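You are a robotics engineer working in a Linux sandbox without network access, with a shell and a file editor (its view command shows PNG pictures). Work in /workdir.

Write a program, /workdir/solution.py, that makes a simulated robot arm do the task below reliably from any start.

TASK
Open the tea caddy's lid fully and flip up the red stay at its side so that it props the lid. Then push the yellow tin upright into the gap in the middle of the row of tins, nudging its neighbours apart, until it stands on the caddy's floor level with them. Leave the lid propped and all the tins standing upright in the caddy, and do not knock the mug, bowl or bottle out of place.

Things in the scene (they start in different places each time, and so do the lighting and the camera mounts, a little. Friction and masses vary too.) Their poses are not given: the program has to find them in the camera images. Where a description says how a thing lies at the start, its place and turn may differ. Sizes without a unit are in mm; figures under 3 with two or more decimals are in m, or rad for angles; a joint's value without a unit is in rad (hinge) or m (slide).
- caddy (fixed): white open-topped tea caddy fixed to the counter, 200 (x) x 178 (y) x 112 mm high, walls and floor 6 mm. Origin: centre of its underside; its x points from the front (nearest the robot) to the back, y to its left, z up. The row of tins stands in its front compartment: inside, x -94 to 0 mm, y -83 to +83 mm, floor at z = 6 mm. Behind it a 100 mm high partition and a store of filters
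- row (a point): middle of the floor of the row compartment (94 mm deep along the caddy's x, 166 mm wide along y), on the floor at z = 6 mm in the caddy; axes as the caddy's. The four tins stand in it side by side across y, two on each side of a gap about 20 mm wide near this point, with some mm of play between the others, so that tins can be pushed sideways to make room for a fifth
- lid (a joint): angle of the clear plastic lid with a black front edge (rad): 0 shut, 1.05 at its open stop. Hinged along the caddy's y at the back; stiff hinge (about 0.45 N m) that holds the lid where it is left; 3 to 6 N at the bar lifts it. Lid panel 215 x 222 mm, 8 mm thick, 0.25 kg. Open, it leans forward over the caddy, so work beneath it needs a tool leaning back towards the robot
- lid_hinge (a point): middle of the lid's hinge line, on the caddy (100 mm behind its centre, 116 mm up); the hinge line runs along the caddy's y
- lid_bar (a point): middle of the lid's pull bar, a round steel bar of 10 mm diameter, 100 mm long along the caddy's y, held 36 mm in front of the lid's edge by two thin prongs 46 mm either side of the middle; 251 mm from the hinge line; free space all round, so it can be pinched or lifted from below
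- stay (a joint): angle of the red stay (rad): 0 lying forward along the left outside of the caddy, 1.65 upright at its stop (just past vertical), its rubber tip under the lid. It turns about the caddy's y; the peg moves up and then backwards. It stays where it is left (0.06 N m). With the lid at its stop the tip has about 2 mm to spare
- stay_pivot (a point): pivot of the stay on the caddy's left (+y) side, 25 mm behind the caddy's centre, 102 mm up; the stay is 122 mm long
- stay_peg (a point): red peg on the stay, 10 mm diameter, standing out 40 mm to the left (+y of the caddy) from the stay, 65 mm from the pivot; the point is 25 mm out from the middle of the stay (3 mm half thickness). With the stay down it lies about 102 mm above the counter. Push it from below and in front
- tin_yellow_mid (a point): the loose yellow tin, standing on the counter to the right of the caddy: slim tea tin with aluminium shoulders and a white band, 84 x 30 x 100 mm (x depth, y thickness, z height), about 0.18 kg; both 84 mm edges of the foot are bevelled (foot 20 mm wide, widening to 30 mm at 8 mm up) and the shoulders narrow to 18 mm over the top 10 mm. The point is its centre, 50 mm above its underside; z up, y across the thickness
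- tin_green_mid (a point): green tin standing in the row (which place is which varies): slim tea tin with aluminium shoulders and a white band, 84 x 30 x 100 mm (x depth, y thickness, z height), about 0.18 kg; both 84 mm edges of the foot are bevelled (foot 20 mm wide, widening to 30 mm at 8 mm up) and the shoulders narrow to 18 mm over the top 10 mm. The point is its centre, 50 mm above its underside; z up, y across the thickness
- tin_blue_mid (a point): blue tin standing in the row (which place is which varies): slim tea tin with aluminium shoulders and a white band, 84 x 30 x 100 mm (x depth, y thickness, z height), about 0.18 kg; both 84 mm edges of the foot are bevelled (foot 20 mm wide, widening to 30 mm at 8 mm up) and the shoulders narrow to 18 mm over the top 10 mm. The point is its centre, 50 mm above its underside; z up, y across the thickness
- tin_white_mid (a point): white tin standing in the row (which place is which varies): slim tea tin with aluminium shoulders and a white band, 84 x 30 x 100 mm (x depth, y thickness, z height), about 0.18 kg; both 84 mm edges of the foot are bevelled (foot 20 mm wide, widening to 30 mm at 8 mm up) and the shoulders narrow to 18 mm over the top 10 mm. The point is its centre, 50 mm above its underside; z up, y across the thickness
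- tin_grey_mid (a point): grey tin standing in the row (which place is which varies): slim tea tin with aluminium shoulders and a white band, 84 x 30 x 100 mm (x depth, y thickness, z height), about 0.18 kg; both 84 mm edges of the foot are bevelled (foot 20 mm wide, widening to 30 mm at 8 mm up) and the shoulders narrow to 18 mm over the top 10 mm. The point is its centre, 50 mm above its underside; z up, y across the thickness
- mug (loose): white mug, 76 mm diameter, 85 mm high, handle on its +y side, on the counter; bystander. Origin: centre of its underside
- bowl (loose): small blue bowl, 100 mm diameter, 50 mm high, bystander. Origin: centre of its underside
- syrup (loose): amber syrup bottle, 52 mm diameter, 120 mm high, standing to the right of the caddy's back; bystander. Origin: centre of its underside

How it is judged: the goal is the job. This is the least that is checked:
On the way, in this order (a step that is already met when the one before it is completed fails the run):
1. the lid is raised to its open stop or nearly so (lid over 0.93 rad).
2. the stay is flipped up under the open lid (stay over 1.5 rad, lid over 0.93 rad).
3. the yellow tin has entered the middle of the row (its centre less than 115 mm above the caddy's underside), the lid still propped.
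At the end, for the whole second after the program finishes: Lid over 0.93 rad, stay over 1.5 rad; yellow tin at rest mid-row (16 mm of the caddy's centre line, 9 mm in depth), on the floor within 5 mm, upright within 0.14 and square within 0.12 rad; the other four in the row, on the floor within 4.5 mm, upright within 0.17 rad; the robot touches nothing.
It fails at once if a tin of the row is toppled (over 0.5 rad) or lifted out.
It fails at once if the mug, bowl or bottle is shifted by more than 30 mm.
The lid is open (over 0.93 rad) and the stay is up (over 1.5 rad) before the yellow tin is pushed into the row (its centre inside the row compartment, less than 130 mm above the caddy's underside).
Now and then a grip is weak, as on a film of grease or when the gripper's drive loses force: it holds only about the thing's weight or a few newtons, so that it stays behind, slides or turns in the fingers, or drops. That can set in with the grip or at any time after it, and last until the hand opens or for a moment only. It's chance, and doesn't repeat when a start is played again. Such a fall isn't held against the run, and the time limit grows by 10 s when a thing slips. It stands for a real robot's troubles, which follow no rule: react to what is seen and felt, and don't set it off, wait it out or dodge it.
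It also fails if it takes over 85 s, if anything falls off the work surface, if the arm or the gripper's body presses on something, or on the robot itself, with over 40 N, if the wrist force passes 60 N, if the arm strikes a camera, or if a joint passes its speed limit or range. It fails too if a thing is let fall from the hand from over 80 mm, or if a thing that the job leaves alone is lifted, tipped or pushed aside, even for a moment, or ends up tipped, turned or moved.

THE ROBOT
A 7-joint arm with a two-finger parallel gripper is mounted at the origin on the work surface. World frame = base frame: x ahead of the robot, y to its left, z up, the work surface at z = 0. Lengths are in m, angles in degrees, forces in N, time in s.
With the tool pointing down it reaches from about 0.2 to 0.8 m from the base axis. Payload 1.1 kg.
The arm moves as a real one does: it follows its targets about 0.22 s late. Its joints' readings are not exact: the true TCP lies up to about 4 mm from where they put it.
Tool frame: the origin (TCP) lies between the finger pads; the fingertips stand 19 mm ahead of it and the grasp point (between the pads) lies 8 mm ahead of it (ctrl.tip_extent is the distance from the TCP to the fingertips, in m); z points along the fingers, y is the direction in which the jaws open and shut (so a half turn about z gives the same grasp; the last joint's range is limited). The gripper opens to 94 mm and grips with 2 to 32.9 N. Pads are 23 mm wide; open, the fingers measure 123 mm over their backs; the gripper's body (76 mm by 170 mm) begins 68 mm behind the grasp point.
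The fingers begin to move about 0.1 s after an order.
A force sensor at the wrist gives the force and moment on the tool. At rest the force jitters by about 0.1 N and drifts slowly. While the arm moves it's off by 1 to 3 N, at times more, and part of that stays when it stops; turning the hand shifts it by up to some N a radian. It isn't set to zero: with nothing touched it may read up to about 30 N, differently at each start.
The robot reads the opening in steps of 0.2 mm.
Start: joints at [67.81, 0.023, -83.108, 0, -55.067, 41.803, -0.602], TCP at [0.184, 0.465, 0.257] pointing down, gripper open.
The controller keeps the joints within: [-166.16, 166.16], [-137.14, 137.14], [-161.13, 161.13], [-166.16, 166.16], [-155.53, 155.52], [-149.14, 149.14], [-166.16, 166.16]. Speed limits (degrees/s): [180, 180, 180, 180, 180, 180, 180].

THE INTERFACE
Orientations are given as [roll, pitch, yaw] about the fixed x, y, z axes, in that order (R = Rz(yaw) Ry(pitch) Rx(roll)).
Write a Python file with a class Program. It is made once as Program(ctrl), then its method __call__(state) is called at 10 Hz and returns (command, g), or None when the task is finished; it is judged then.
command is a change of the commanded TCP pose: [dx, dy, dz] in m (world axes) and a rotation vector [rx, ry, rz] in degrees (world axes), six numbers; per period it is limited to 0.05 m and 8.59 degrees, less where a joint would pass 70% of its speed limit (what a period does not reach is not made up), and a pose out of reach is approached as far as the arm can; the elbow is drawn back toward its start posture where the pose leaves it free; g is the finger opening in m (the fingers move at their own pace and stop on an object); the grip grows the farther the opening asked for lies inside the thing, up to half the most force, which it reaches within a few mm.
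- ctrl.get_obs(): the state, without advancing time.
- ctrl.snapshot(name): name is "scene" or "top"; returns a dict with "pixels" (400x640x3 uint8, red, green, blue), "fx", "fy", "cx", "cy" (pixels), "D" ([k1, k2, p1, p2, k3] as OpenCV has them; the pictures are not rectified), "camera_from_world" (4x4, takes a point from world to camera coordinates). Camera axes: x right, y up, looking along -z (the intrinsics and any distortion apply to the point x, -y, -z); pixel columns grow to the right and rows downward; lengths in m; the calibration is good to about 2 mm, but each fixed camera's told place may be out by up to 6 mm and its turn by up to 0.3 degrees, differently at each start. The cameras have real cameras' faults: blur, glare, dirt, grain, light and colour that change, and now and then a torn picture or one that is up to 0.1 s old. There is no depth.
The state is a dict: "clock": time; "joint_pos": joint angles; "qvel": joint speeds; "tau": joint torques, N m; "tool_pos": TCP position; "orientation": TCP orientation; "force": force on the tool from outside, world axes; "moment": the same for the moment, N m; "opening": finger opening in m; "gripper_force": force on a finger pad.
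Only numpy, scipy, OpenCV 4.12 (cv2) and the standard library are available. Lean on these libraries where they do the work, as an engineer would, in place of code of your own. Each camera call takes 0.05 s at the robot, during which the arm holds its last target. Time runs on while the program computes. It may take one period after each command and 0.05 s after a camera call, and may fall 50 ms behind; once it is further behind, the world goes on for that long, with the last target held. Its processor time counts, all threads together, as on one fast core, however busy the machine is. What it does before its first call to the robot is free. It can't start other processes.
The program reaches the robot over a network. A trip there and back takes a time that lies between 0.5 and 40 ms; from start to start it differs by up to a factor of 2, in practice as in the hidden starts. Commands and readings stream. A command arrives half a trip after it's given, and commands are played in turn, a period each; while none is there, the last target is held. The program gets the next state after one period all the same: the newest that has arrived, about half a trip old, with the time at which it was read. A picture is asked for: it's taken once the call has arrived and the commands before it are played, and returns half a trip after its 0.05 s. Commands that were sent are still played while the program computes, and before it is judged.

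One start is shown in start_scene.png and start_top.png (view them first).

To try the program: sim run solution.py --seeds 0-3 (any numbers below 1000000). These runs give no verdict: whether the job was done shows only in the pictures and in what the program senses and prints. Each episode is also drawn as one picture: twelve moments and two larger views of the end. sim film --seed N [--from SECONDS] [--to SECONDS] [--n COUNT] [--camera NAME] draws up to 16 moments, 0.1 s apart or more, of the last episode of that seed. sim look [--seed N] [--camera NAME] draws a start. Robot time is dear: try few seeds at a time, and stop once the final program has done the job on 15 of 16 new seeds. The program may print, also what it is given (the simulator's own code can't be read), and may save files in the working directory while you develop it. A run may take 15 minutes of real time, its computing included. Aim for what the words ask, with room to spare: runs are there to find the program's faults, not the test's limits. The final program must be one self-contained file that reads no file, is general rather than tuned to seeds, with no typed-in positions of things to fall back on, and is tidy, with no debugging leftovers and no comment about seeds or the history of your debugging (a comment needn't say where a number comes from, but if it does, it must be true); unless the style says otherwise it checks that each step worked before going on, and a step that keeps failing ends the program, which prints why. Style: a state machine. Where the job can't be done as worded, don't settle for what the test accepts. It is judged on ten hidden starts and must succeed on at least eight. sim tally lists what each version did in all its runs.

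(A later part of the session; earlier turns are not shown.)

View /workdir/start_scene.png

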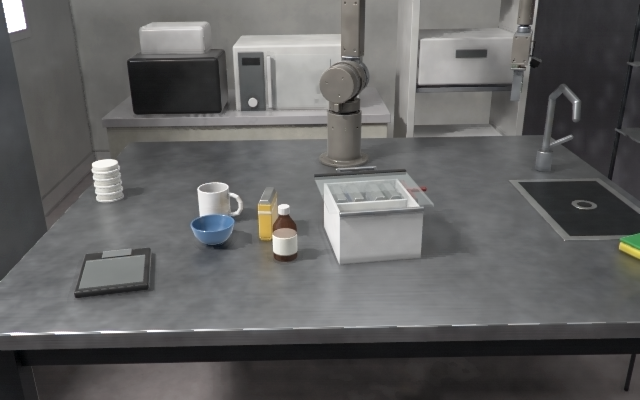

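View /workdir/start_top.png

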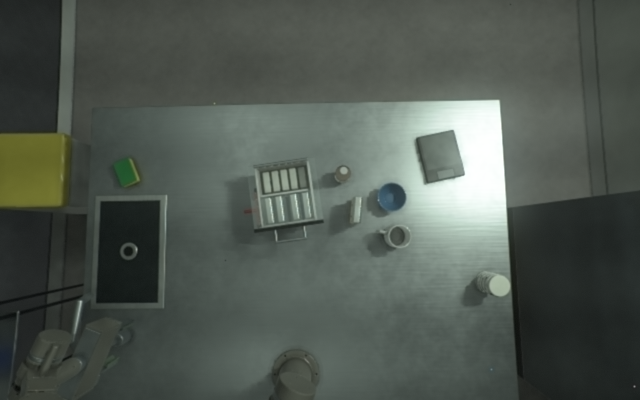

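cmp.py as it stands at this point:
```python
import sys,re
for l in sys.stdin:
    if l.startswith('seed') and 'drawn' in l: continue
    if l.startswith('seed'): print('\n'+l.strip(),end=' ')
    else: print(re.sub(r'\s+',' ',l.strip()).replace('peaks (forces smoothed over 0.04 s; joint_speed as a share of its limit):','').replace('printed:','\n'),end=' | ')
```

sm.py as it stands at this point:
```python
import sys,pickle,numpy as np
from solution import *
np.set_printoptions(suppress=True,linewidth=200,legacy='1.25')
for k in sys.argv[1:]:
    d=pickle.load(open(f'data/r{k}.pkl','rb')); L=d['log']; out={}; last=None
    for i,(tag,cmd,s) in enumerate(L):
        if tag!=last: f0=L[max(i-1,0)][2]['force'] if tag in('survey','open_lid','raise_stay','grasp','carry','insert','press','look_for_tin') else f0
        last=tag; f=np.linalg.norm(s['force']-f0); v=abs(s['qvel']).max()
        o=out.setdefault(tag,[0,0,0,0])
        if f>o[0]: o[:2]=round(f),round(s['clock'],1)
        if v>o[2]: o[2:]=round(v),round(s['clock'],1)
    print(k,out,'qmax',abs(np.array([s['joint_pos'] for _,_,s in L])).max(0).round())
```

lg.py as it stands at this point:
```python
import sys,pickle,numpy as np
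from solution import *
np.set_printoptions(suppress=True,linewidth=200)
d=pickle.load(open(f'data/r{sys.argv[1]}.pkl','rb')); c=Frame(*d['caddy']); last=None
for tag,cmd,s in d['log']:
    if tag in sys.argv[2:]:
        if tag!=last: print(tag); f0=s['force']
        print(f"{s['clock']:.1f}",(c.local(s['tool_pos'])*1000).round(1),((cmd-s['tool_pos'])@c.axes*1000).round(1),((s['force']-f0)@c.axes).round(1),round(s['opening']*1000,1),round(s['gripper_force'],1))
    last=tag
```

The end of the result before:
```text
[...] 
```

```bash
cd /workdir; sed -n '1,40p;335,800p' solution.py; awk 'length>105' solution.py | wc -l
```

```text
"""Open the tea caddy, prop its lid with the stay and push the yellow tin into the row.

The cameras find the caddy and the tin; touching the caddy with the fingers and with the
held tin then takes out the errors of the cameras and the arm. Lengths are in m, forces
in N, leans of the tool in degrees and other angles in rad.
"""
import cv2
import numpy as np
from scipy.optimize import minimize
from scipy.spatial.transform import Rotation

cv2.setNumThreads(1)

X, Y, Z = np.eye(3)
PERIOD = 0.1

# The caddy, in its own frame.
FRONT_X, SIDE_Y, RIM_Z, FLOOR_Z, ROW_X = -0.100, 0.089, 0.112, 0.006, -0.047
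HINGE = np.array([0.100, 0.0, 0.116])
BAR_REACH, EDGE_REACH, LID_HALF_WIDTH, LID_STOP = 0.251, 0.208, 0.111, 1.05
BAR_RISE, EDGE_RISE = 0.025, 0.045  # angles at which the bar and black edge stand when shut
PIVOT = np.array([0.025, 0.122, 0.102])  # on the stay's axis, abreast of the peg's free part
PEG_REACH, STAY_STOP = 0.065, 1.65
ROD_RADIUS = 0.005  # of the bar and of the peg

# A tin, measured from the middle of its underside.
TIN_HALF_DEPTH, TIN_HALF_THICK, TIN_HALF_TOP = 0.042, 0.015, 0.009
TIN_HEIGHT, TIN_SHOULDER, TIN_BAND = 0.100, 0.090, 0.069
ROW_TOP = FLOOR_Z + TIN_HEIGHT

# The gripper and how it is used.
TIP, GRASP_POINT, FINGER_HALF_WIDTH, FINGER_THICK, WIDE_OPEN = 0.019, 0.008, 0.0115, 0.0145, 0.094
FINGERTIP_THICK = 0.0115  # effective, when the finger's back is pressed on a wall
LEAN = 35  # keeps the gripper's body clear of the open lid
GRIP_HEIGHT, AROUND_TIN, SQUEEZE = 0.074, 0.060, 0.015
CARRY_HEIGHT = 0.105  # of the tin's foot, which passes over the mug and the bowl
FIRM_GRIP, BUMP_FORCE = 13.0, 32.0
LID_OPEN = 0.97  # least angle, as the camera has it, that passes for the stop
MAX_FAILURES = 4

    score = (yellow(across, TIN_BAND + np.array([-0.012, -0.006, 0.006, 0.014]))
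             - yellow(across, TIN_BAND + np.array([0.0, 0.0, 0.023, 0.03]))
             + (yellow([-0.012, 0.012], heights) - yellow([-0.019, 0.019], heights)) / 2)
    return shifts[score.argmax(), 2] if score.max() > 0.06 else None


# ---------------------------------------------------------------- motion

class Trouble(Exception):
    """A step failed. `then` is the state that deals with it, or None if there is no remedy."""

    def __init__(self, why, then=None):
        super().__init__(why)
        self.then = then


class Dropped(Exception):
    """The tin has left the fingers."""


class Bumped(Exception):
    """The hand met a large force."""


class Arm:
    """Motions as generators that yield one command each period."""

    def __init__(self, state):
        self.state = state
        self.pos, self.rot = self.measured()
        self.zero = state["force"]
        self.opening = WIDE_OPEN
        self.holding = False

    def measured(self):
        return (np.array(self.state["tool_pos"]),
                Rotation.from_euler("xyz", self.state["orientation"], degrees=True))

    @property
    def force(self):
        return self.state["force"] - self.zero

    def send(self, pos, rot):
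        command = np.r_[pos - self.pos, (rot * self.rot.inv()).as_rotvec(degrees=True)]
        self.pos, self.rot = pos, rot
        yield command, self.opening

    def step(self, pos, rot):
        yield from self.send(pos, rot)
        if np.linalg.norm(self.force) > BUMP_FORCE:
            yield from self.give_way(self.force / np.linalg.norm(self.force))
            raise Bumped
        if self.holding and self.state["opening"] < self.opening + 0.002:
            self.holding = False
            raise Dropped

    def give_way(self, direction):
        """Take the target out of the obstacle that the hand has met."""
        yield from self.send(self.measured()[0] + 0.004 * direction, self.rot)
        for _ in range(2):
            yield from self.send(self.pos, self.rot)

    def wait(self, seconds):
        for _ in range(round(seconds / PERIOD)):
            yield from self.step(self.pos, self.rot)

    def follow(self, path, seconds):
        """Go along path(u), for u from 0 to 1, starting and stopping smoothly."""
        for u in np.linspace(0, 1, int(seconds / PERIOD) + 2)[1:]:
            yield from self.step(*path(u * u * (3 - 2 * u)))

    def move(self, pos, rot=None, speed=0.2, via=None):
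        """Go to a pose in a straight line, or in a curve that is drawn towards `via`."""
        start, start_rot = self.pos, self.rot
        via = (start + pos) / 2 if via is None else via
        turn = np.zeros(3) if rot is None else (rot * start_rot.inv()).as_rotvec()
        length = np.linalg.norm(via - start) + np.linalg.norm(pos - via)
        yield from self.follow(
            lambda u: ((1 - u) ** 2 * start + 2 * u * (1 - u) * via + u * u * pos,
                       Rotation.from_rotvec(u * turn) * start_rot),
            max(length / speed, np.linalg.norm(turn) / 0.9, np.sqrt(6 * length)))

    def settle(self):
        """Come to rest in free air, make up motion that the controller cut, and zero the force."""
        pos, rot = self.pos, self.rot
        for _ in range(3):
            yield from self.wait(0.5)
            now, now_rot = self.measured()
            if np.linalg.norm(now - pos) < 0.007 and (now_rot * rot.inv()).magnitude() < 0.02:
                self.zero = self.state["force"]
                return
            yield from self.wait(0.4)
            self.pos, self.rot = self.measured()
            yield from self.move(pos, rot)
        raise Trouble("the arm does not reach its target")

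    def push(self, direction, reach, limit, speed):
        """Go straight until resisted by `limit`; returns the TCP there, or None if never resisted."""
        start = self.pos
        for travel in np.minimum(np.arange(1, reach / speed / PERIOD + 5) * speed * PERIOD, reach):
            yield from self.step(start + travel * direction, self.rot)
            if -self.force @ direction > limit:
                contact = self.measured()[0]
                yield from self.give_way(-direction)
                return contact
        return None

    def set_fingers(self, opening, seconds):
        self.opening = opening
        self.holding = False
        yield from self.wait(seconds)


# ---------------------------------------------------------------- the task

class Program:
    """State machine: each state is a generator that returns the next state, or None at the end."""

    def __init__(self, ctrl):
        self.ctrl = ctrl
        self.arm = None
        self.bias = {"top": np.zeros(3), "scene": np.zeros(3)}
        self.caddy = None
        self.tin = None  # frame of the yellow tin on the counter
        self.left_at = None  # where the hand was when it last parted with the tin
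        self.gap_y = 0.0
        self.hold = HOLD
        self.machine = self.run()

    def __call__(self, state):
        if self.arm is None:
            self.arm = Arm(state)
        self.arm.state = state
        return next(self.machine, None)

    def report(self, text):
        print(f"{self.arm.state['clock']:5.1f} s  {text}")

    def run(self):
        state, failures = self.survey, {}
        while state is not None:
            self.report(state.__name__)
            try:
                state = yield from state()
                continue
            except Dropped:
                over_gap = np.linalg.norm(self.foot()[:2] - [ROW_X, self.gap_y]) < 0.01
                trouble = Trouble("the tin slipped out of the fingers",
                                  self.press if over_gap else self.stand_back)
            except Bumped:
                carrying = state in (self.carry, self.gauge_tin, self.insert)
                trouble = Trouble("the hand bumped into something", self.put_down if carrying else None)
            except Trouble as error:
                trouble = error
            failures[state] = failures.get(state, 0) + 1
            if trouble.then is None or failures[state] >= MAX_FAILURES:
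                self.report(f"giving up in {state.__name__}: {trouble}")
                return
            self.report(f"{trouble}; going on with {trouble.then.__name__}")
            state = trouble.then
        self.report("done")

    # Helpers. Points and directions are in the caddy's frame.

    def look(self, camera):
        return View([self.ctrl.snapshot(camera) for _ in range(3)], self.bias[camera])

    def go(self, point, lean=LEAN, speed=0.2, via=None):
        via = None if via is None else self.caddy.world(via)
        yield from self.arm.move(self.caddy.world(point), self.caddy.lean(lean), speed, via)

    def approach(self, pos, rot):
        """Go to a world pose by way of the free space in front of the caddy."""
        corner = [-0.21, self.caddy.local(pos)[1], 0.19]
        yield from self.arm.move(pos, rot, 0.17, via=self.caddy.world(corner))

    def here(self):
        return self.caddy.local(self.arm.pos)

    def foot(self):
        """Where the held tin's foot is, if it has kept its place in the fingers."""
        return self.caddy.local(self.arm.measured()[0]) - self.hold

    def push(self, direction, reach, limit=3.5, speed=0.014):
        contact = yield from self.arm.push(self.caddy.axes @ direction, reach, limit, speed)
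        return None if contact is None else self.caddy.local(contact)

    def touch_caddy(self, direction, feeler, surface, reach, retry):
        """Feel for a face of the caddy with the point `feeler` of the hand, and correct its place."""
        yield from self.arm.settle()
        contact = yield from self.push(direction, reach)
        if contact is None:
            raise Trouble("the caddy is not felt where it was seen", retry)
        axis = np.abs(direction)
        shift = self.caddy.axes @ axis * ((contact + feeler) @ axis - surface)
        self.caddy.origin += shift
        self.bias = {camera: bias - shift for camera, bias in self.bias.items()}

    def swing(self, pivot, reach, start, end, leans, depths, seconds):
        """Carry a rod round its hinge on the fingers' upper side.

        The lean and the depth pass through the given values. Drawing the fingers out while the rod
        rises makes friction help it along, where feeding them in would wedge it.
        """
        def pose(u):
            lean, depth = (np.interp(u, np.linspace(0, 1, len(v)), v) for v in (leans, depths))
            return under_rod(swung(pivot, reach, start + u * (end - start)), lean, depth), lean

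        below, lean = pose(0.0)
        entry = below - on_tool(lean, 0.08, 0)
        yield from self.go(entry, lean, 0.22, via=[min(entry[0], FRONT_X - 0.09), *entry[1:]])
        yield from self.go(below, lean)
        yield from self.arm.settle()
        yield from self.arm.follow(
            lambda u: (self.caddy.world(pose(u)[0]), self.caddy.lean(pose(u)[1])), seconds)

    def held_tin_rise(self):
        """How far the tin is seen above its place in the fingers; None if it is not seen."""
        return tin_rise(self.look("scene"), Frame(self.caddy.world(self.foot()), self.caddy.yaw))

    def take_hold(self, width, retry):
        yield from self.arm.set_fingers(width - SQUEEZE, 0.7)
        if abs(self.arm.state["opening"] - width) > 0.003:
            raise Trouble("the fingers have not closed on the tin", self.stand_back)
        if self.arm.state["gripper_force"] < FIRM_GRIP:
            yield from self.arm.set_fingers(min(width + 0.02, WIDE_OPEN), 0.4)
            raise Trouble("the grip is weak", retry)
        self.arm.holding = True

    # States.

    def survey(self):
        yield from self.arm.wait(0.1)
        self.caddy = find_caddy(self.look("top"))
        if self.caddy is None:
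            raise Trouble("the caddy is not seen", self.survey)
        return self.open_lid

    def open_lid(self):
        self.arm.opening = 0.0
        yield from self.swing(HINGE, BAR_REACH, -0.06, 1.02, [48, 40, 32], [0.040, 0.026, 0.023], 3.4)
        onward = np.array([np.sin(LID_STOP), 0, np.cos(LID_STOP)])
        contact = yield from self.push(onward, 0.035, limit=9)
        yield from self.go(self.here() - [0.05, 0, 0.015])
        yield from self.go([FRONT_X - 0.018, 0, 0.09] - TOE, via=[FRONT_X - 0.06, 0, 0.26])
        angle = lid_angle(self.look("top"), self.caddy)
        if contact is None or angle < LID_OPEN:
            raise Trouble(f"the lid is not at its stop (seen at {angle:.2f} rad)", self.open_lid)
        return self.touch_front

    def touch_front(self):
        yield from self.go([FRONT_X - 0.018, 0, 0.09] - TOE)
        yield from self.touch_caddy(X, TOE, FRONT_X, 0.04, self.touch_front)
        yield from self.go([FRONT_X - 0.05, 0, 0.125] - TOE)
        return self.raise_stay

    def raise_stay(self):
        """Lift the peg with the right finger, which keeps the gripper's body beside the lid."""
        self.arm.opening = WIDE_OPEN
        pivot = PIVOT + Y * (WIDE_OPEN + FINGER_THICK) / 2
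        yield from self.swing(pivot, PEG_REACH, -0.2, 1.52, [46, 40, 38], [0.026, 0.016, 0.021], 2.0)
        contact = yield from self.push(X, 0.03, 5, 0.016)
        yield from self.go(self.here() - [0.05, 0, 0])
        shift = find_raised_stay(self.look("scene"), self.caddy)
        at_stop = under_rod(swung(pivot, PEG_REACH, STAY_STOP), 38, 0.021)
        if contact is None or contact[0] < at_stop[0] - 0.006 or shift is None:
            raise Trouble("the stay is not upright", self.raise_stay)
        self.bias["scene"] = self.bias["scene"] + shift
        return self.touch_side

    def touch_side(self):
        finger = HEEL - Y * (WIDE_OPEN / 2 + FINGERTIP_THICK)
        yield from self.go([-0.06, SIDE_Y + 0.019, RIM_Z - 0.015] - finger)
        yield from self.touch_caddy(-Y, finger, SIDE_Y, 0.04, self.touch_side)
        yield from self.go([-0.06, SIDE_Y + 0.005, RIM_Z + 0.012] - finger)
        yield from self.go([-0.06, SIDE_Y - 0.008, RIM_Z + 0.010] - finger)
        yield from self.touch_caddy(-Z, finger, RIM_Z, 0.02, self.touch_side)
        yield from self.go([-0.13, 0.16, 0.19], via=self.here() + 0.05 * Z)
        return self.find_tin

    def find_tin(self):
        yield from self.arm.wait(0.3)
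        top = self.look("top")
        tops, clarity = row_tops(top, self.caddy, [-0.025, 0.025])
        if clarity.min() > 0.08:
            self.gap_y = tops.mean()
        self.tin = None if self.left_at is None else find_fallen_tin(top, self.caddy)
        if self.tin is not None:
            return self.stand_up
        self.tin = find_standing_tin(top, self.look("scene"), self.caddy, self.left_at)
        if self.tin is None:
            raise Trouble("the yellow tin is not seen on the counter", self.find_tin)
        return self.grasp

    def grasp(self):
        arm, tin = self.arm, self.tin
        arm.opening = AROUND_TIN
        yield from self.approach(tin.world(HOLD + 0.07 * Z), tin.lean(LEAN))
        yield from arm.settle()
        yield from arm.move(tin.world(HOLD), speed=0.1)
        yield from arm.wait(0.3)
        self.hold = HOLD
        yield from self.take_hold(2 * TIN_HALF_THICK, self.grasp)
        return self.carry

    def carry(self):
        yield from self.arm.move(self.arm.pos + CARRY_HEIGHT * Z, speed=0.12)
        if self.arm.state["opening"] < 2 * TIN_HALF_THICK - 0.003:
            yield from self.arm.move(self.arm.pos - (CARRY_HEIGHT - 0.03) * Z)
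            raise Trouble("the fingers have slid up to the tin's shoulders", self.stand_back)
        yield from self.go([FRONT_X - TIN_HALF_DEPTH - 0.025, 0, CARRY_HEIGHT] + HOLD,
                           speed=0.15, via=[-0.2, *self.here()[1:]])
        return self.gauge_tin

    def gauge_tin(self):
        """Touch the caddy's front with the tin, to learn where it sits in the fingers."""
        flush = np.array([FRONT_X - TIN_HALF_DEPTH, 0, 0.04]) + HOLD
        yield from self.go(flush - 0.016 * X)
        yield from self.arm.settle()
        contact = yield from self.push(X, 0.034)
        shift = (self.here() if contact is None else contact)[0] - flush[0]
        self.hold = HOLD + shift * X
        if abs(shift) > 0.014:
            raise Trouble("the tin has shifted in the fingers", self.put_down)
        yield from self.go([FRONT_X - TIN_HALF_DEPTH - 0.012, 0, RIM_Z + 0.016] + self.hold)
        yield from self.arm.settle()
        rise = self.held_tin_rise()
        if rise is not None and abs(rise) > 0.013:
            raise Trouble("the tin has slid in the fingers", self.put_down)
        return self.insert

    def insert(self):
        """Wedge the tin into the gap until the fingers are just above its neighbours."""
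        yield from self.go([ROW_X, self.gap_y, RIM_Z + 0.016] + self.hold)
        yield from self.arm.settle()
        depth = (self.here() + HEEL)[2] - ROW_TOP - 0.003
        contact = yield from self.push(-Z, depth, 9, 0.025)
        rise = self.held_tin_rise()
        stuck = contact is not None and (contact - self.hold)[2] > ROW_TOP - 0.035
        if stuck or (rise is not None and rise > 0.022):
            raise Trouble("the tin does not enter the gap", self.put_down)
        yield from self.arm.set_fingers(AROUND_TIN, 0.6)
        return self.press

    def press(self):
        """Push on the tin's top with the shut fingers until it stands on the floor."""
        above = np.array([ROW_X, self.gap_y, ROW_TOP + 0.065]) - HEEL
        above[2] = max(above[2], self.here()[2])
        yield from self.go(above)
        yield from self.arm.set_fingers(0.0, 0.2)
        yield from self.arm.settle()
        for limit in (8, 20):
            contact = yield from self.push(-Z, (self.here() + HEEL)[2] - ROW_TOP + 0.01, limit, 0.025)
            if contact is None:
                raise Trouble("no tin is felt in the gap", self.stand_back)
            proud = (contact + HEEL)[2] - ROW_TOP
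            if proud < 0.0025:
                return self.inspect
        raise Trouble(f"the tin stands {1000 * proud:.0f} mm above the others", self.press)

    def inspect(self):
        yield from self.go([-0.19, 0, 0.21], via=[*self.here()[:2], 0.2])
        yield from self.arm.settle()
        top = self.look("top")
        _, clarity = row_tops(top, self.caddy, 0.032 * np.arange(-2, 3))
        if clarity.min() < 0.1:
            raise Trouble("five tins are not seen in the row", self.inspect)
        if (lid_angle(top, self.caddy) < LID_OPEN
                or find_raised_stay(self.look("scene"), self.caddy) is None):
            raise Trouble("the lid is not seen propped", self.inspect)
        return None

    def put_down(self):
        """Stand the tin on the counter in front of the caddy, to take hold of it afresh."""
        spot = np.array([FRONT_X - TIN_HALF_DEPTH - 0.03, 0, 0]) + HOLD
        if self.here()[0] > spot[0] + 0.04:
            yield from self.go([*self.here()[:2], RIM_Z + 0.025 + HOLD[2]], speed=0.08)
        yield from self.go([*spot[:2], self.here()[2]])
        yield from self.go(spot + 0.035 * Z)
        yield from self.arm.settle()
        yield from self.push(-Z, 0.06, 3, 0.02)
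        return self.stand_back

    def stand_back(self):
        """Let go of the tin and move the arm out of the cameras' way."""
        self.left_at = self.caddy.world(self.foot())
        yield from self.arm.set_fingers(max(AROUND_TIN, self.arm.state["opening"] + 0.01), 0.4)
        yield from self.arm.move(self.caddy.world([*self.here()[:2], 0.19]))
        yield from self.go([-0.19, 0.22, 0.2], via=[-0.21, *self.here()[1:]])
        return self.find_tin

    def stand_up(self):
        """Pinch the fallen tin across its depth, turn it upright and stand it before the caddy."""
        arm, lying, lean = self.arm, self.tin, 40
        heading = np.angle(np.exp(1j * (lying.yaw - self.caddy.yaw)))
        jaws = Rotation.from_euler("z", np.pi if abs(heading) > np.radians(110) else 0.0)
        grip = np.array([TIN_HEIGHT / 2 - GRIP_HEIGHT, 0, TIN_HALF_THICK + 0.006])
        pick = lying.world(grip - on_tool(lean, GRASP_POINT, 0))
        body = [pick + lying.axes @ (on_tool(lean, -back, 0) + side * Y)
                for back in (0.04, 0.15) for side in (-0.085, 0.0, 0.085)]
        if (np.abs(self.caddy.local(body)[:, :2]) < [-FRONT_X, SIDE_Y]).all(1).any():
            raise Trouble("the fallen tin lies too near the caddy for the hand to reach it")
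        arm.opening = WIDE_OPEN
        yield from self.approach(pick + 0.16 * Z, lying.lean(lean) * jaws)
        for aside in (0.0, 0.005, -0.005):
            yield from arm.move(pick + lying.axes @ [0, aside, 0.035])
            yield from arm.settle()
            if (yield from arm.push(-Z, 0.035, 6, 0.03)) is None:
                break
        else:
            raise Trouble("the fingers do not pass the fallen tin", self.stand_back)
        yield from self.take_hold(2 * TIN_HALF_DEPTH, self.stand_up)
        yield from arm.move(pick + 0.16 * Z)

        spot = self.caddy.world([FRONT_X - 0.09, 0, 0])
        upright = Frame(spot, self.caddy.yaw + np.copysign(np.pi / 2, heading))
        place = upright.world([0.006, 0, GRIP_HEIGHT] - on_tool(lean - 90, GRASP_POINT, 0))
        yield from self.approach(place + 0.11 * Z, upright.lean(lean - 90) * jaws)
        yield from arm.move(place + 0.018 * Z)
        yield from arm.settle()
        yield from arm.push(-Z, 0.035, 3, 0.02)
        yield from arm.set_fingers(WIDE_OPEN, 0.4)
        yield from arm.move(arm.pos + 0.11 * Z)
        self.tin = Frame(spot, self.caddy.yaw)
        return self.grasp
0
```

```bash
cd /workdir; python3 - <<'E'
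s=open('solution.py').read()
def rep(a,b):
    global s
    assert a in s,a
    s=s.replace(a,b)
rep("BAR_RISE, EDGE_RISE = 0.025, 0.045  # angles at which the bar and black edge stand when shut","EDGE_RISE = 0.045  # angle at which the black edge stands above the hinge when the lid is shut")
rep('''        shift = find_raised_stay(self.look("scene"), self.caddy)
        at_stop''','''        at_stop''')
rep(''' - 0.006 or shift is None:''',''' - 0.006:''')
rep('''        self.bias["scene"] = self.bias["scene"] + shift
''','''        shift = find_raised_stay(self.look("scene"), self.caddy)
        if shift is not None:
            self.bias["scene"] = self.bias["scene"] + shift
''')
rep("        self.gap_y = 0.0\n        self.hold = HOLD\n","        self.gap_y = 0.0  # middle of the gap in the row\n        self.hold = HOLD  # TCP from the held tin's foot, as last gauged\n")
rep('''    def touch_side(self):
''','''    def touch_side(self):
        """Feel for the left wall and its rim with the right finger."""
''')
open('solution.py','w').write(s)
E
sim run solution.py --seeds 100-107 | python3 cmp.py; ls -t pics | head -8
```

```text

seed 100: ran (59.68 s, 0.85 s of it while the program computed)  {'wrist_N': 17.16, 'joint_speed': 0.53} | 
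 | 0.0 s survey | 0.1 s open_lid | 10.7 s touch_front | 14.0 s raise_stay | 20.4 s touch_side | 26.6 s find_tin | 26.9 s grasp | 35.6 s carry | 41.2 s gauge_tin | 45.5 s insert | 51.5 s press | 56.2 s inspect | 57.9 s done | 
seed 101: ran (56.91 s, 0.48 s of it while the program computed)  {'wrist_N': 18.71, 'joint_speed': 0.51} | 
 | 0.0 s survey | 0.1 s open_lid | 10.8 s touch_front | 14.1 s raise_stay | 20.5 s touch_side | 27.3 s find_tin | 27.6 s grasp | 34.6 s carry | 38.5 s gauge_tin | 42.7 s insert | 48.7 s press | 53.4 s inspect | 55.1 s done | 
seed 102: ran (56.47 s, 0.67 s of it while the program computed)  {'wrist_N': 19.77, 'joint_speed': 0.49} | 
 | 0.0 s survey | 0.1 s open_lid | 10.3 s touch_front | 13.3 s raise_stay | 19.7 s touch_side | 26.7 s find_tin | 27.0 s grasp | 34.3 s carry | 38.4 s gauge_tin | 42.3 s insert | 48.3 s press | 53.0 s inspect | 54.7 s done | 
seed 103: ran (58.21 s, 0.69 s of it while the program computed)  {'wrist_N': 18.43, 'joint_speed': 0.62} | 
 | 0.0 s survey | 0.1 s open_lid | 10.9 s touch_front | 14.0 s raise_stay | 20.4 s touch_side | 27.7 s find_tin | 28.0 s grasp | 35.5 s carry | 39.9 s gauge_tin | 44.1 s insert | 50.0 s press | 54.7 s inspect | 56.4 s done | 
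seed 104: ran (58.94 s, 0.82 s of it while the program computed)  {'wrist_N': 17.62, 'joint_speed': 0.48} | 
 | 0.0 s survey | 0.1 s open_lid | 11.2 s touch_front | 15.0 s raise_stay | 21.5 s touch_side | 28.2 s find_tin | 28.5 s grasp | 36.1 s carry | 40.4 s gauge_tin | 44.6 s insert | 50.7 s press | 55.4 s inspect | 57.1 s done | 
seed 105: ran (57.61 s, 0.84 s of it while the program computed)  {'wrist_N': 21.27, 'joint_speed': 0.52} | 
 | 0.0 s survey | 0.1 s open_lid | 10.1 s touch_front | 12.8 s raise_stay | 19.2 s touch_side | 26.6 s find_tin | 26.9 s grasp | 34.8 s carry | 39.2 s gauge_tin | 43.3 s insert | 49.3 s press | 54.0 s inspect | 55.7 s done | 
seed 106: ran (57.33 s, 0.62 s of it while the program computed)  {'wrist_N': 19.16, 'joint_speed': 0.46} | 
 | 0.0 s survey | 0.1 s open_lid | 11.0 s touch_front | 14.3 s raise_stay | 20.8 s touch_side | 27.2 s find_tin | 27.6 s grasp | 34.9 s carry | 39.0 s gauge_tin | 43.1 s insert | 49.1 s press | 53.8 s inspect | 55.5 s done | 
seed 107: ran (55.14 s, 0.66 s of it while the program computed)  {'wrist_N': 19.62, 'joint_speed': 0.49} | 
 | 0.0 s survey | 0.1 s open_lid | 10.9 s touch_front | 14.2 s raise_stay | 20.6 s touch_side | 26.8 s find_tin | 27.1 s grasp | 33.6 s carry | 36.8 s gauge_tin | 40.9 s insert | 46.9 s press | 51.6 s inspect | 53.3 s done | 8 run | film_40_107.png
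film_40_106.png
film_40_105.png
film_40_104.png
film_40_103.png
film_40_102.png
film_40_101.png
film_40_100.png
```

```bash
cd /workdir; sim run solution.py --seeds 108-115 | python3 cmp.py; echo; python3 - <<'E'
import cv2,glob,numpy as np
for name,seeds in(('a',range(100,108)),('b',range(108,116))):
    o=[]
    for s in seeds:
        im=cv2.imread(sorted(glob.glob(f'pics/film_*_{s}.png'))[-1]); H=im.shape[0]
        first=cv2.resize(im[60:200,35:255],(440,280),interpolation=cv2.INTER_CUBIC)
        end=im[H-450+120:H-450+400,670:1110]; top=cv2.resize(im[H-450+140:H-450+310,180:447],(440,280),interpolation=cv2.INTER_CUBIC)
        r=np.hstack([first[40:,:],end[40:,:],top[:240]]); cv2.putText(r,str(s),(5,20),0,.7,(0,255,255),2); o.append(r)
    cv2.imwrite(f'end_{name}.png',np.vstack(o))
E
```

View /workdir/end_a.png

View /workdir/end_b.png

```text

seed 108: ran (57.38 s, 0.86 s of it while the program computed)  {'wrist_N': 19.43, 'joint_speed': 0.42} | 
 | 0.0 s survey | 0.1 s open_lid | 10.8 s touch_front | 14.2 s raise_stay | 20.6 s touch_side | 27.2 s find_tin | 27.5 s grasp | 34.8 s carry | 38.8 s gauge_tin | 43.1 s insert | 49.1 s press | 53.9 s inspect | 55.5 s done | 
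seed 109: ran (59.24 s, 0.88 s of it while the program computed)  {'wrist_N': 21.0, 'joint_speed': 0.51} | 
 | 0.0 s survey | 0.1 s open_lid | 10.7 s touch_front | 14.2 s raise_stay | 20.6 s touch_side | 26.8 s find_tin | 27.1 s grasp | 35.6 s carry | 40.8 s gauge_tin | 44.9 s insert | 51.0 s press | 55.7 s inspect | 57.4 s done | 
seed 110: ran (58.94 s, 1.43 s of it while the program computed)  {'wrist_N': 19.91, 'joint_speed': 0.46} | 
 | 0.0 s survey | 0.1 s open_lid | 11.4 s touch_front | 15.6 s raise_stay | 22.0 s touch_side | 28.6 s find_tin | 28.9 s grasp | 36.7 s carry | 40.4 s gauge_tin | 44.7 s insert | 50.7 s press | 55.4 s inspect | 57.1 s done | 
seed 111: ran (56.02 s, 0.97 s of it while the program computed)  {'wrist_N': 17.99, 'joint_speed': 0.52} | 
 | 0.0 s survey | 0.1 s open_lid | 10.9 s touch_front | 14.1 s raise_stay | 20.5 s touch_side | 26.8 s find_tin | 27.1 s grasp | 34.1 s carry | 37.6 s gauge_tin | 41.9 s insert | 47.8 s press | 52.5 s inspect | 54.2 s done | 
seed 112: ran (59.96 s, 0.79 s of it while the program computed)  {'wrist_N': 28.03, 'joint_speed': 0.51} | 
 | 0.0 s survey | 0.1 s open_lid | 10.7 s touch_front | 14.0 s raise_stay | 20.4 s touch_side | 27.7 s find_tin | 28.0 s grasp | 36.3 s carry | 41.3 s gauge_tin | 45.5 s insert | 51.6 s press | 56.4 s inspect | 58.1 s done | 
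seed 113: ran (57.33 s, 0.77 s of it while the program computed)  {'wrist_N': 19.13, 'joint_speed': 0.53} | 
 | 0.0 s survey | 0.1 s open_lid | 10.8 s touch_front | 13.6 s raise_stay | 20.0 s touch_side | 26.9 s find_tin | 27.2 s grasp | 34.8 s carry | 39.0 s gauge_tin | 43.0 s insert | 49.1 s press | 53.8 s inspect | 55.5 s done | 
seed 114: ran (57.04 s, 0.63 s of it while the program computed)  {'wrist_N': 19.56, 'joint_speed': 0.54} | 
 | 0.0 s survey | 0.1 s open_lid | 11.6 s touch_front | 15.3 s raise_stay | 21.8 s touch_side | 27.9 s find_tin | 28.2 s grasp | 35.1 s carry | 38.7 s gauge_tin | 42.9 s insert | 48.9 s press | 53.6 s inspect | 55.3 s done | 
seed 115: ran (56.7 s, 0.84 s of it while the program computed)  {'wrist_N': 21.04, 'joint_speed': 0.58} | 
 | 0.0 s survey | 0.1 s open_lid | 11.3 s touch_front | 14.6 s raise_stay | 21.0 s touch_side | 27.7 s find_tin | 28.0 s grasp | 34.8 s carry | 38.1 s gauge_tin | 42.4 s insert | 48.5 s press | 53.2 s inspect | 54.9 s done | 8 run |
```

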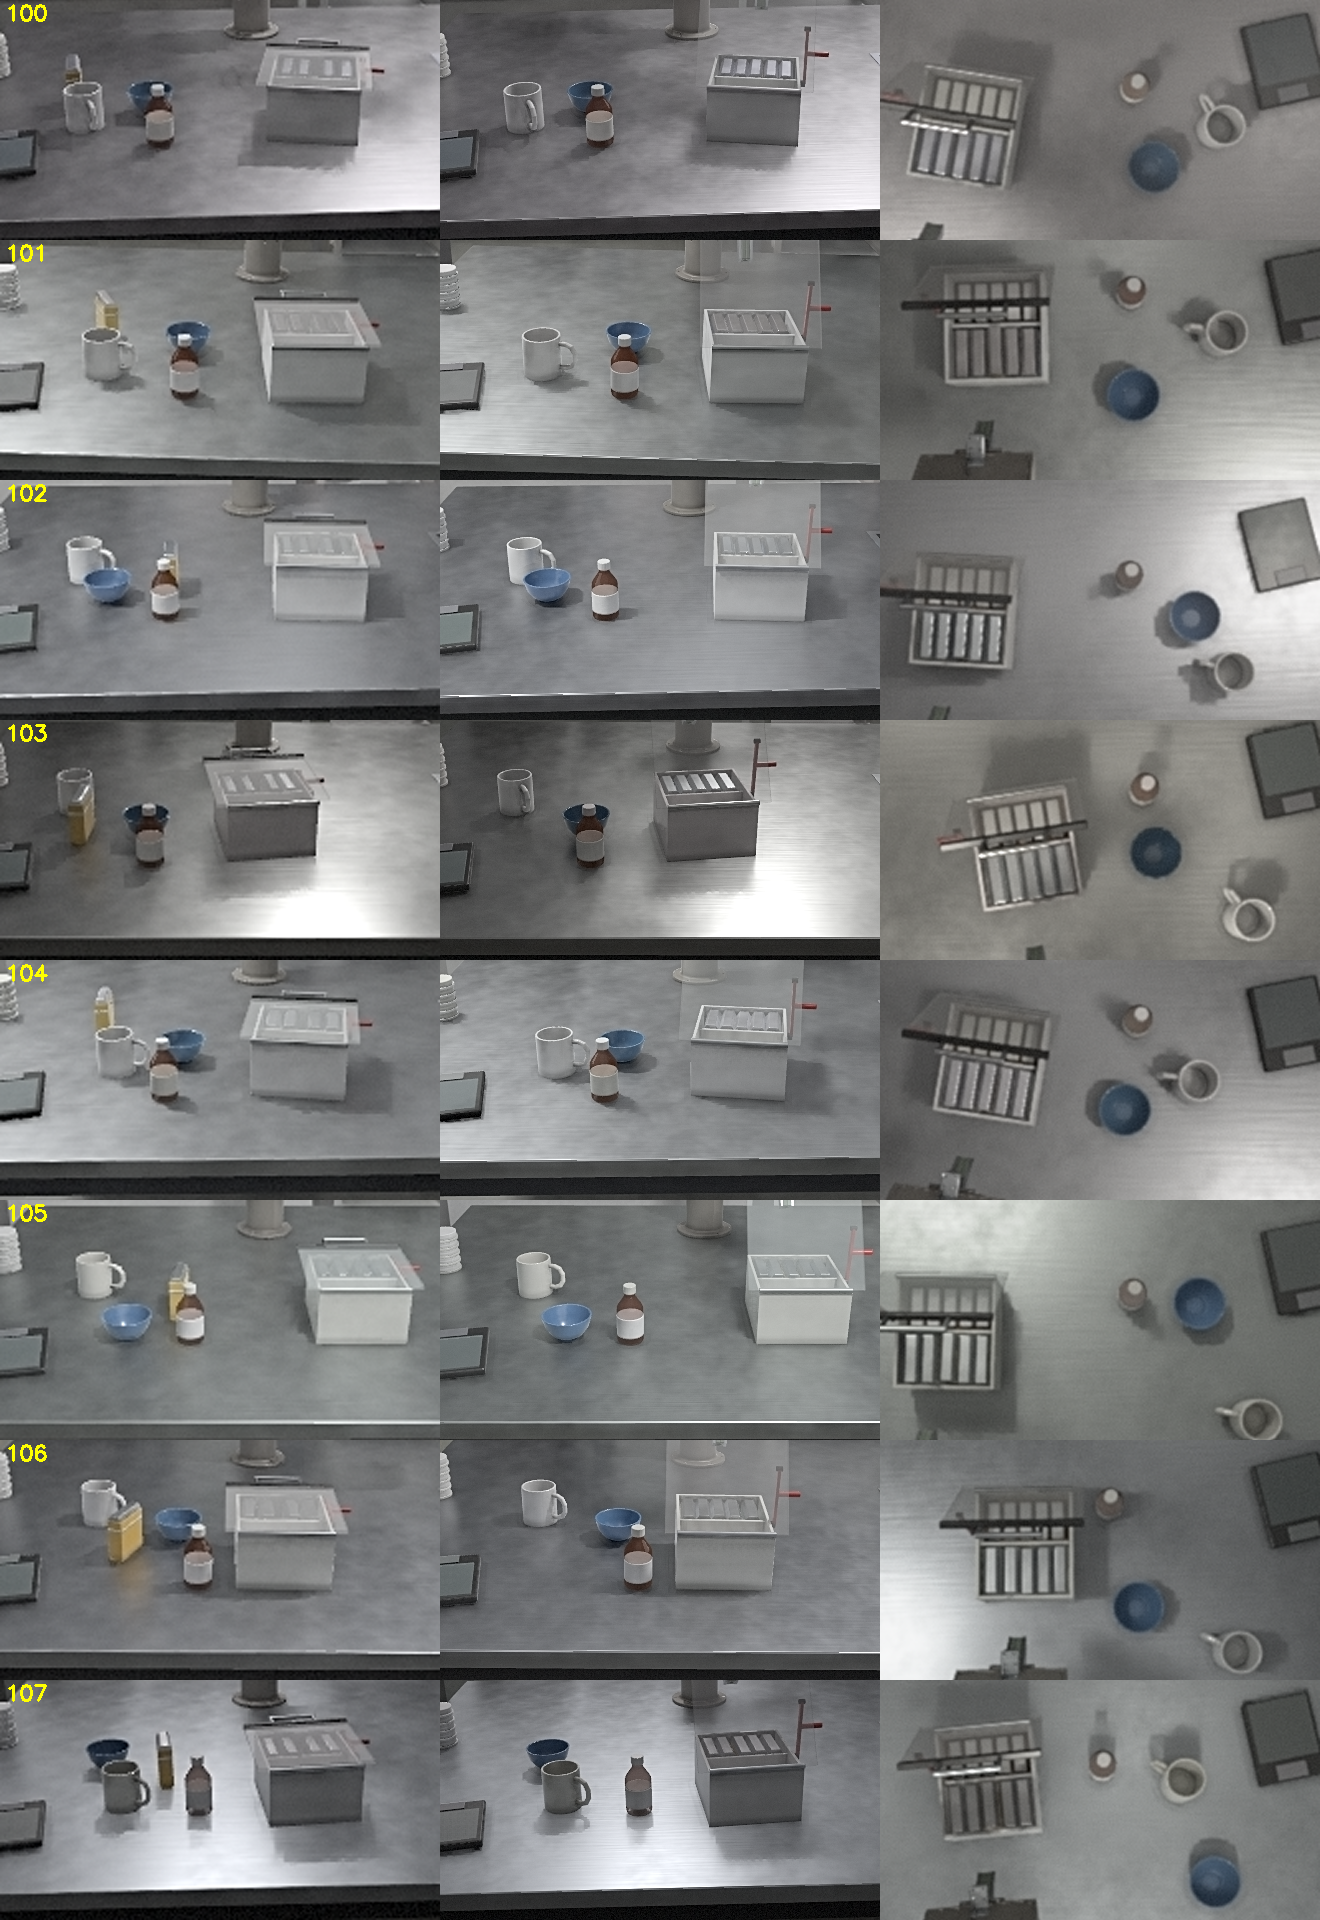

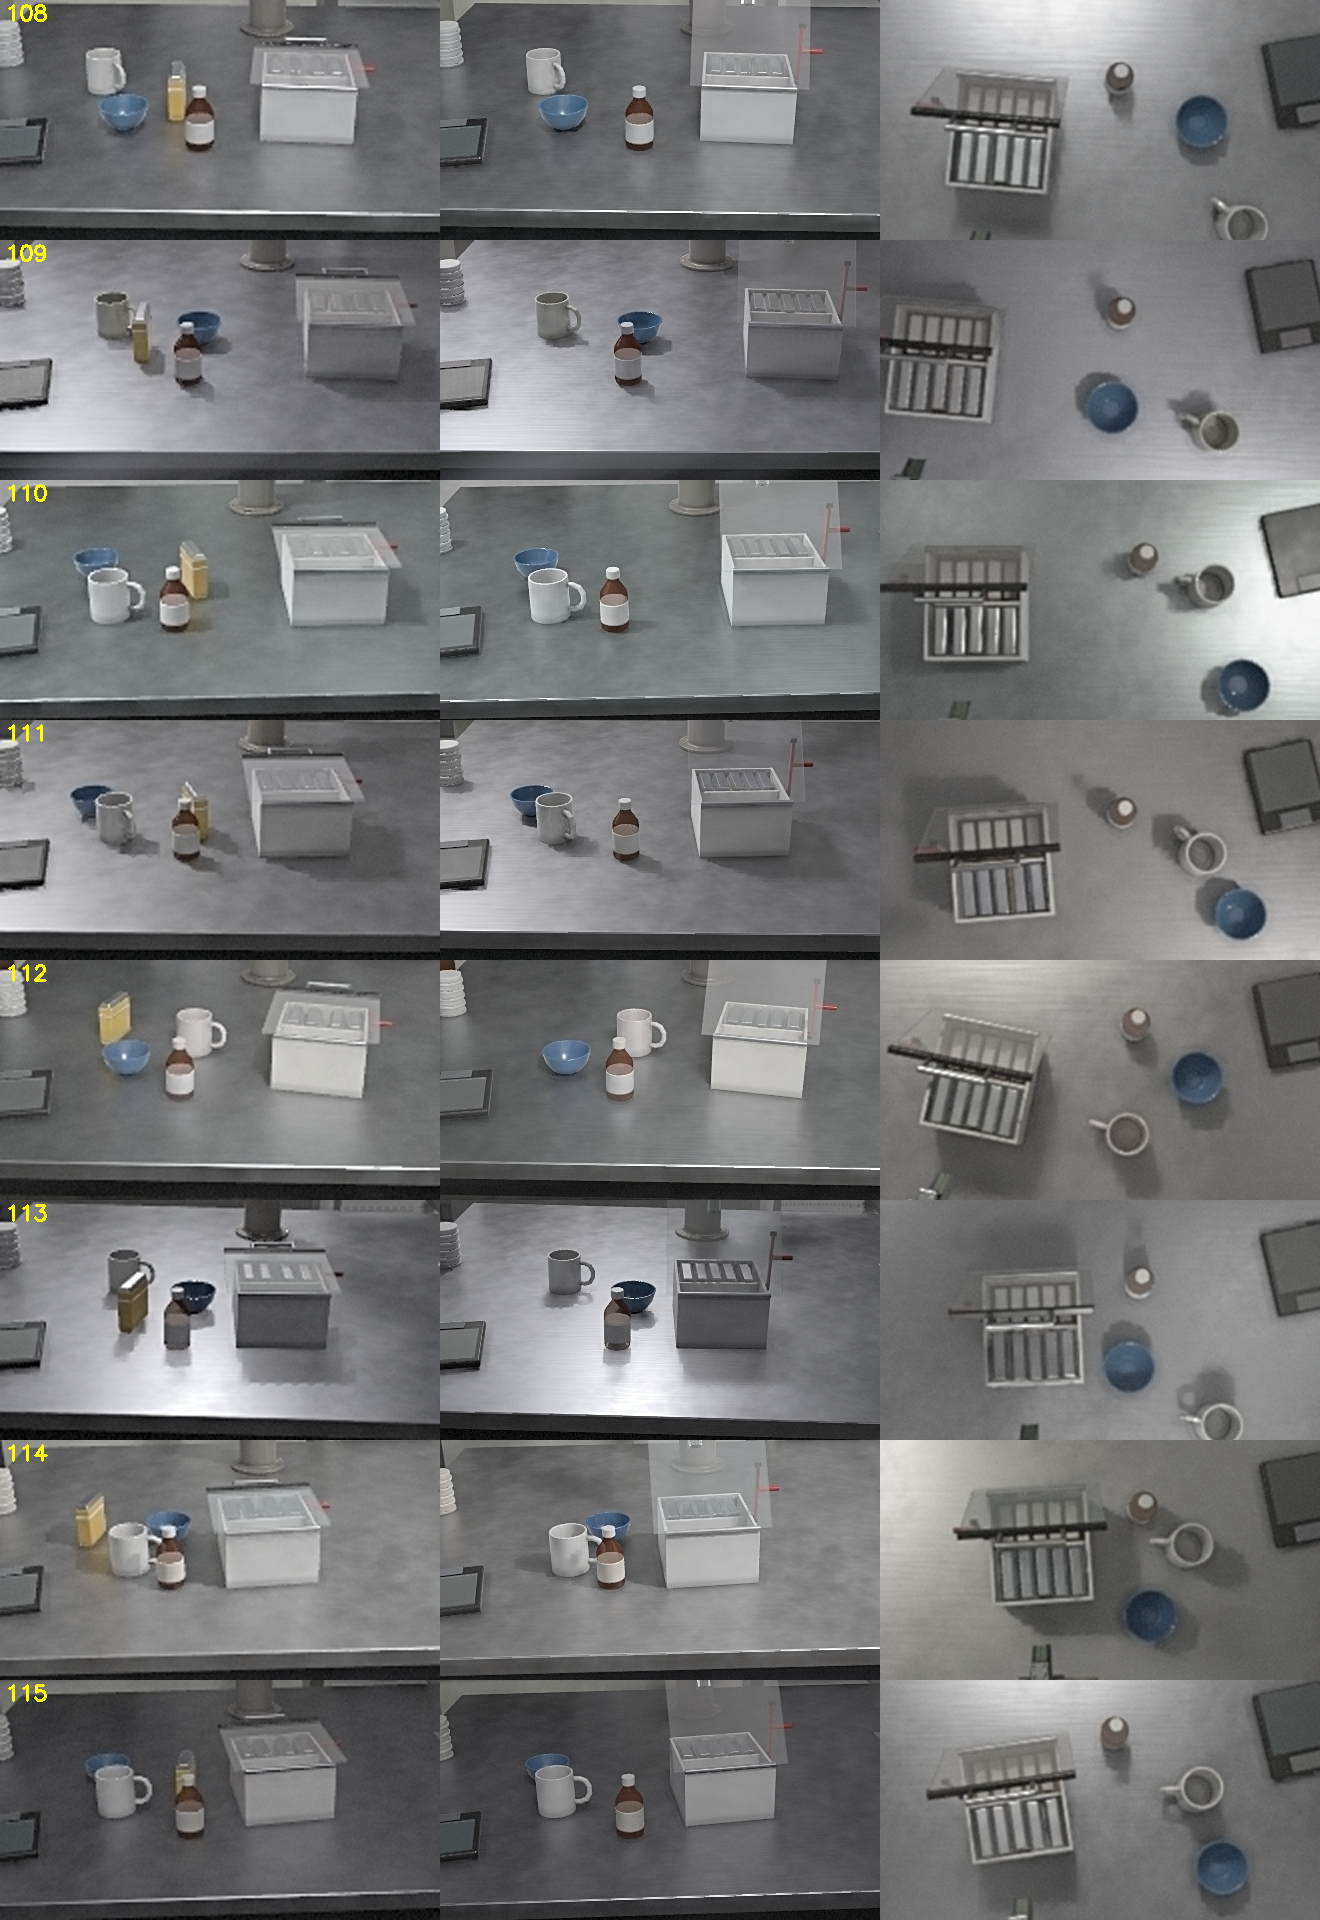

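```bash
cd /workdir; cat solution.py devtail.py > dev.py; sim run dev.py --seeds 112 > out.txt; python3 cmp.py < out.txt; echo; k=$(grep -oP 'file \K\d+' out.txt | tail -1); python3 sm.py $k; python3 lg.py $k press | tail -9; sim tally | tail -30; grep -niE 'seed|debug|open\(' solution.py
```

```text

seed 112: ran (59.85 s, 0.68 s of it while the program computed)  {'wrist_N': 28.13, 'joint_speed': 0.51} | 
 | 0.0 s survey | 0.1 s open_lid | push [0.9 0. 0.5] [-31.3 0.3 325.2] | lid 1.03 | 10.7 s touch_front | push [1. 0. 0.] [-119.7 0.3 99.6] | 14.0 s raise_stay | push [1. 0. 0.] [ 19.3 176.5 155.2] | stay [ 0. -6. -2.] | 20.4 s touch_side | push [-0. -1. -0.] [-61.5 142. 120.4] | push [-0. -0. -1.] [-61.3 139.9 135.4] | 27.7 s find_tin | tops [-24.5 25.5] [0.75 0.61] | fit 4.45 | 28.0 s grasp | 36.2 s carry | gap 0.5 open 0.029949 F 16.3 tin [-0.059 -0.472 -0.001] bias [ 0.5 5.5 -1.2] [ 0.5 -0.5 -3.2] | 41.2 s gauge_tin | push [1. 0. 0.] [-146.8 0.2 121.1] | y 0.0 | tin_rise 4 | 45.4 s insert | push [-0. -0. -1.] None | y -0.5 | tin_rise 3 | 51.5 s press | push [-0. -0. -1.] [-45.3 2.1 128.2] | 56.3 s inspect | tops [-62.5 -33. -3. 27. 62. ] [0.65 0.65 0.67 0.67 0.69] | lid 1.03 | stay [0. 0. 0.] | 58.0 s done | file 8991 | 1 run | 
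8991 {'survey': [0, 0, 0, 0.0], 'open_lid': [14, 8.7, 91, 2.0], 'touch_front': [21, 13.3, 23, 13.9], 'raise_stay': [10, 19.6, 44, 14.6], 'touch_side': [12, 26.7, 18, 27.6], 'find_tin': [2, 27.7, 17, 27.7], 'grasp': [2, 33.2, 79, 31.3], 'carry': [5, 36.7, 75, 40.1], 'gauge_tin': [10, 43.9, 14, 41.2], 'insert': [2, 51.1, 26, 46.4], 'press': [29, 56.1, 12, 52.1], 'inspect': [8, 56.3, 38, 57.3], 'done': [0, 58.0, 1, 58.0]} qmax [ 68.  50. 146.  59.  59.  42.  93.]
55.4 [-48.4   0.9 137.8] [-0.1 -0.4 -9.7] [ 0.2 -0.4  0.5] 0.4 0.0
55.5 [-48.4   0.9 135.3] [-0.1 -0.4 -9.7] [-0.3  0.1  0.3] 0.4 0.0
55.6 [-48.4   0.9 132.8] [-0.1 -0.4 -9.7] [-0.2  0.2  0.6] 0.4 0.0
55.7 [-48.4   0.9 130.3] [-0.1 -0.4 -9.7] [-0.1  0.1  0.4] 0.4 0.0
55.8 [-48.2   1.  128. ] [-0.3 -0.5 -9.9] [-2.3 -0.7  5. ] 0.4 2.7
55.9 [-46.8   1.5 128. ] [-1.7 -1.  -9.9] [-2.5 -1.1  5.9] 0.4 3.2
56.0 [-45.3   2.1 128.2] [0. 0. 4.] [-8.2 -1.6 17.7] 0.4 8.4
56.1 [-44.8   2.1 128. ] [-0.5 -0.   4.2] [-14.8  -2.2  25.1] 0.4 12.4
56.2 [-44.7   2.1 128. ] [-0.6 -0.1  4.2] [-14.2  -2.2  24.6] 0.4 12.1
versions 1-7: 22 runs
version 8, d1.py: 1 runs, on seeds 11; peak wrist force 0 N, highest fall 0 mm, largest shift of a thing to be left alone 0 mm
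version 9, d2.py: 1 runs, on seeds 12; peak wrist force 33 N, highest fall 0 mm, largest shift of a thing to be left alone 6 mm
version 10, d3.py: 1 runs, on seeds 13; peak wrist force 21 N, highest fall 36 mm, largest shift of a thing to be left alone 0 mm
version 11, d4.py: 1 runs, on seeds 14; peak wrist force 16 N, highest fall 11 mm, largest shift of a thing to be left alone 0 mm
version 12, d1.py: 1 runs, on seeds 11; peak wrist force 19 N, highest fall 0 mm, largest shift of a thing to be left alone 0 mm
version 13, d2.py: 1 runs, on seeds 12; peak wrist force 21 N, highest fall 0 mm, largest shift of a thing to be left alone 0 mm
version 14, d5.py: 1 runs, on seeds 14; peak wrist force 16 N, highest fall 0 mm, largest shift of a thing to be left alone 0 mm
version 15, d1.py: 1 runs, on seeds 11; peak wrist force 19 N, highest fall 19 mm, largest shift of a thing to be left alone 0 mm
version 16, d2.py: 1 runs, on seeds 12; peak wrist force 21 N, highest fall 22 mm, largest shift of a thing to be left alone 0 mm
version 17, d5.py: 1 runs, on seeds 14; peak wrist force 21 N, highest fall 11 mm, largest shift of a thing to be left alone 0 mm
version 18, solution.py as it stands: 16 runs, on seeds 100-115; peak wrist force 28 N, highest fall 20 mm, largest shift of a thing to be left alone 0 mm
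version 19, dev.py: 1 runs, on seeds 112; peak wrist force 28 N, highest fall 5 mm, largest shift of a thing to be left alone 0 mm
```

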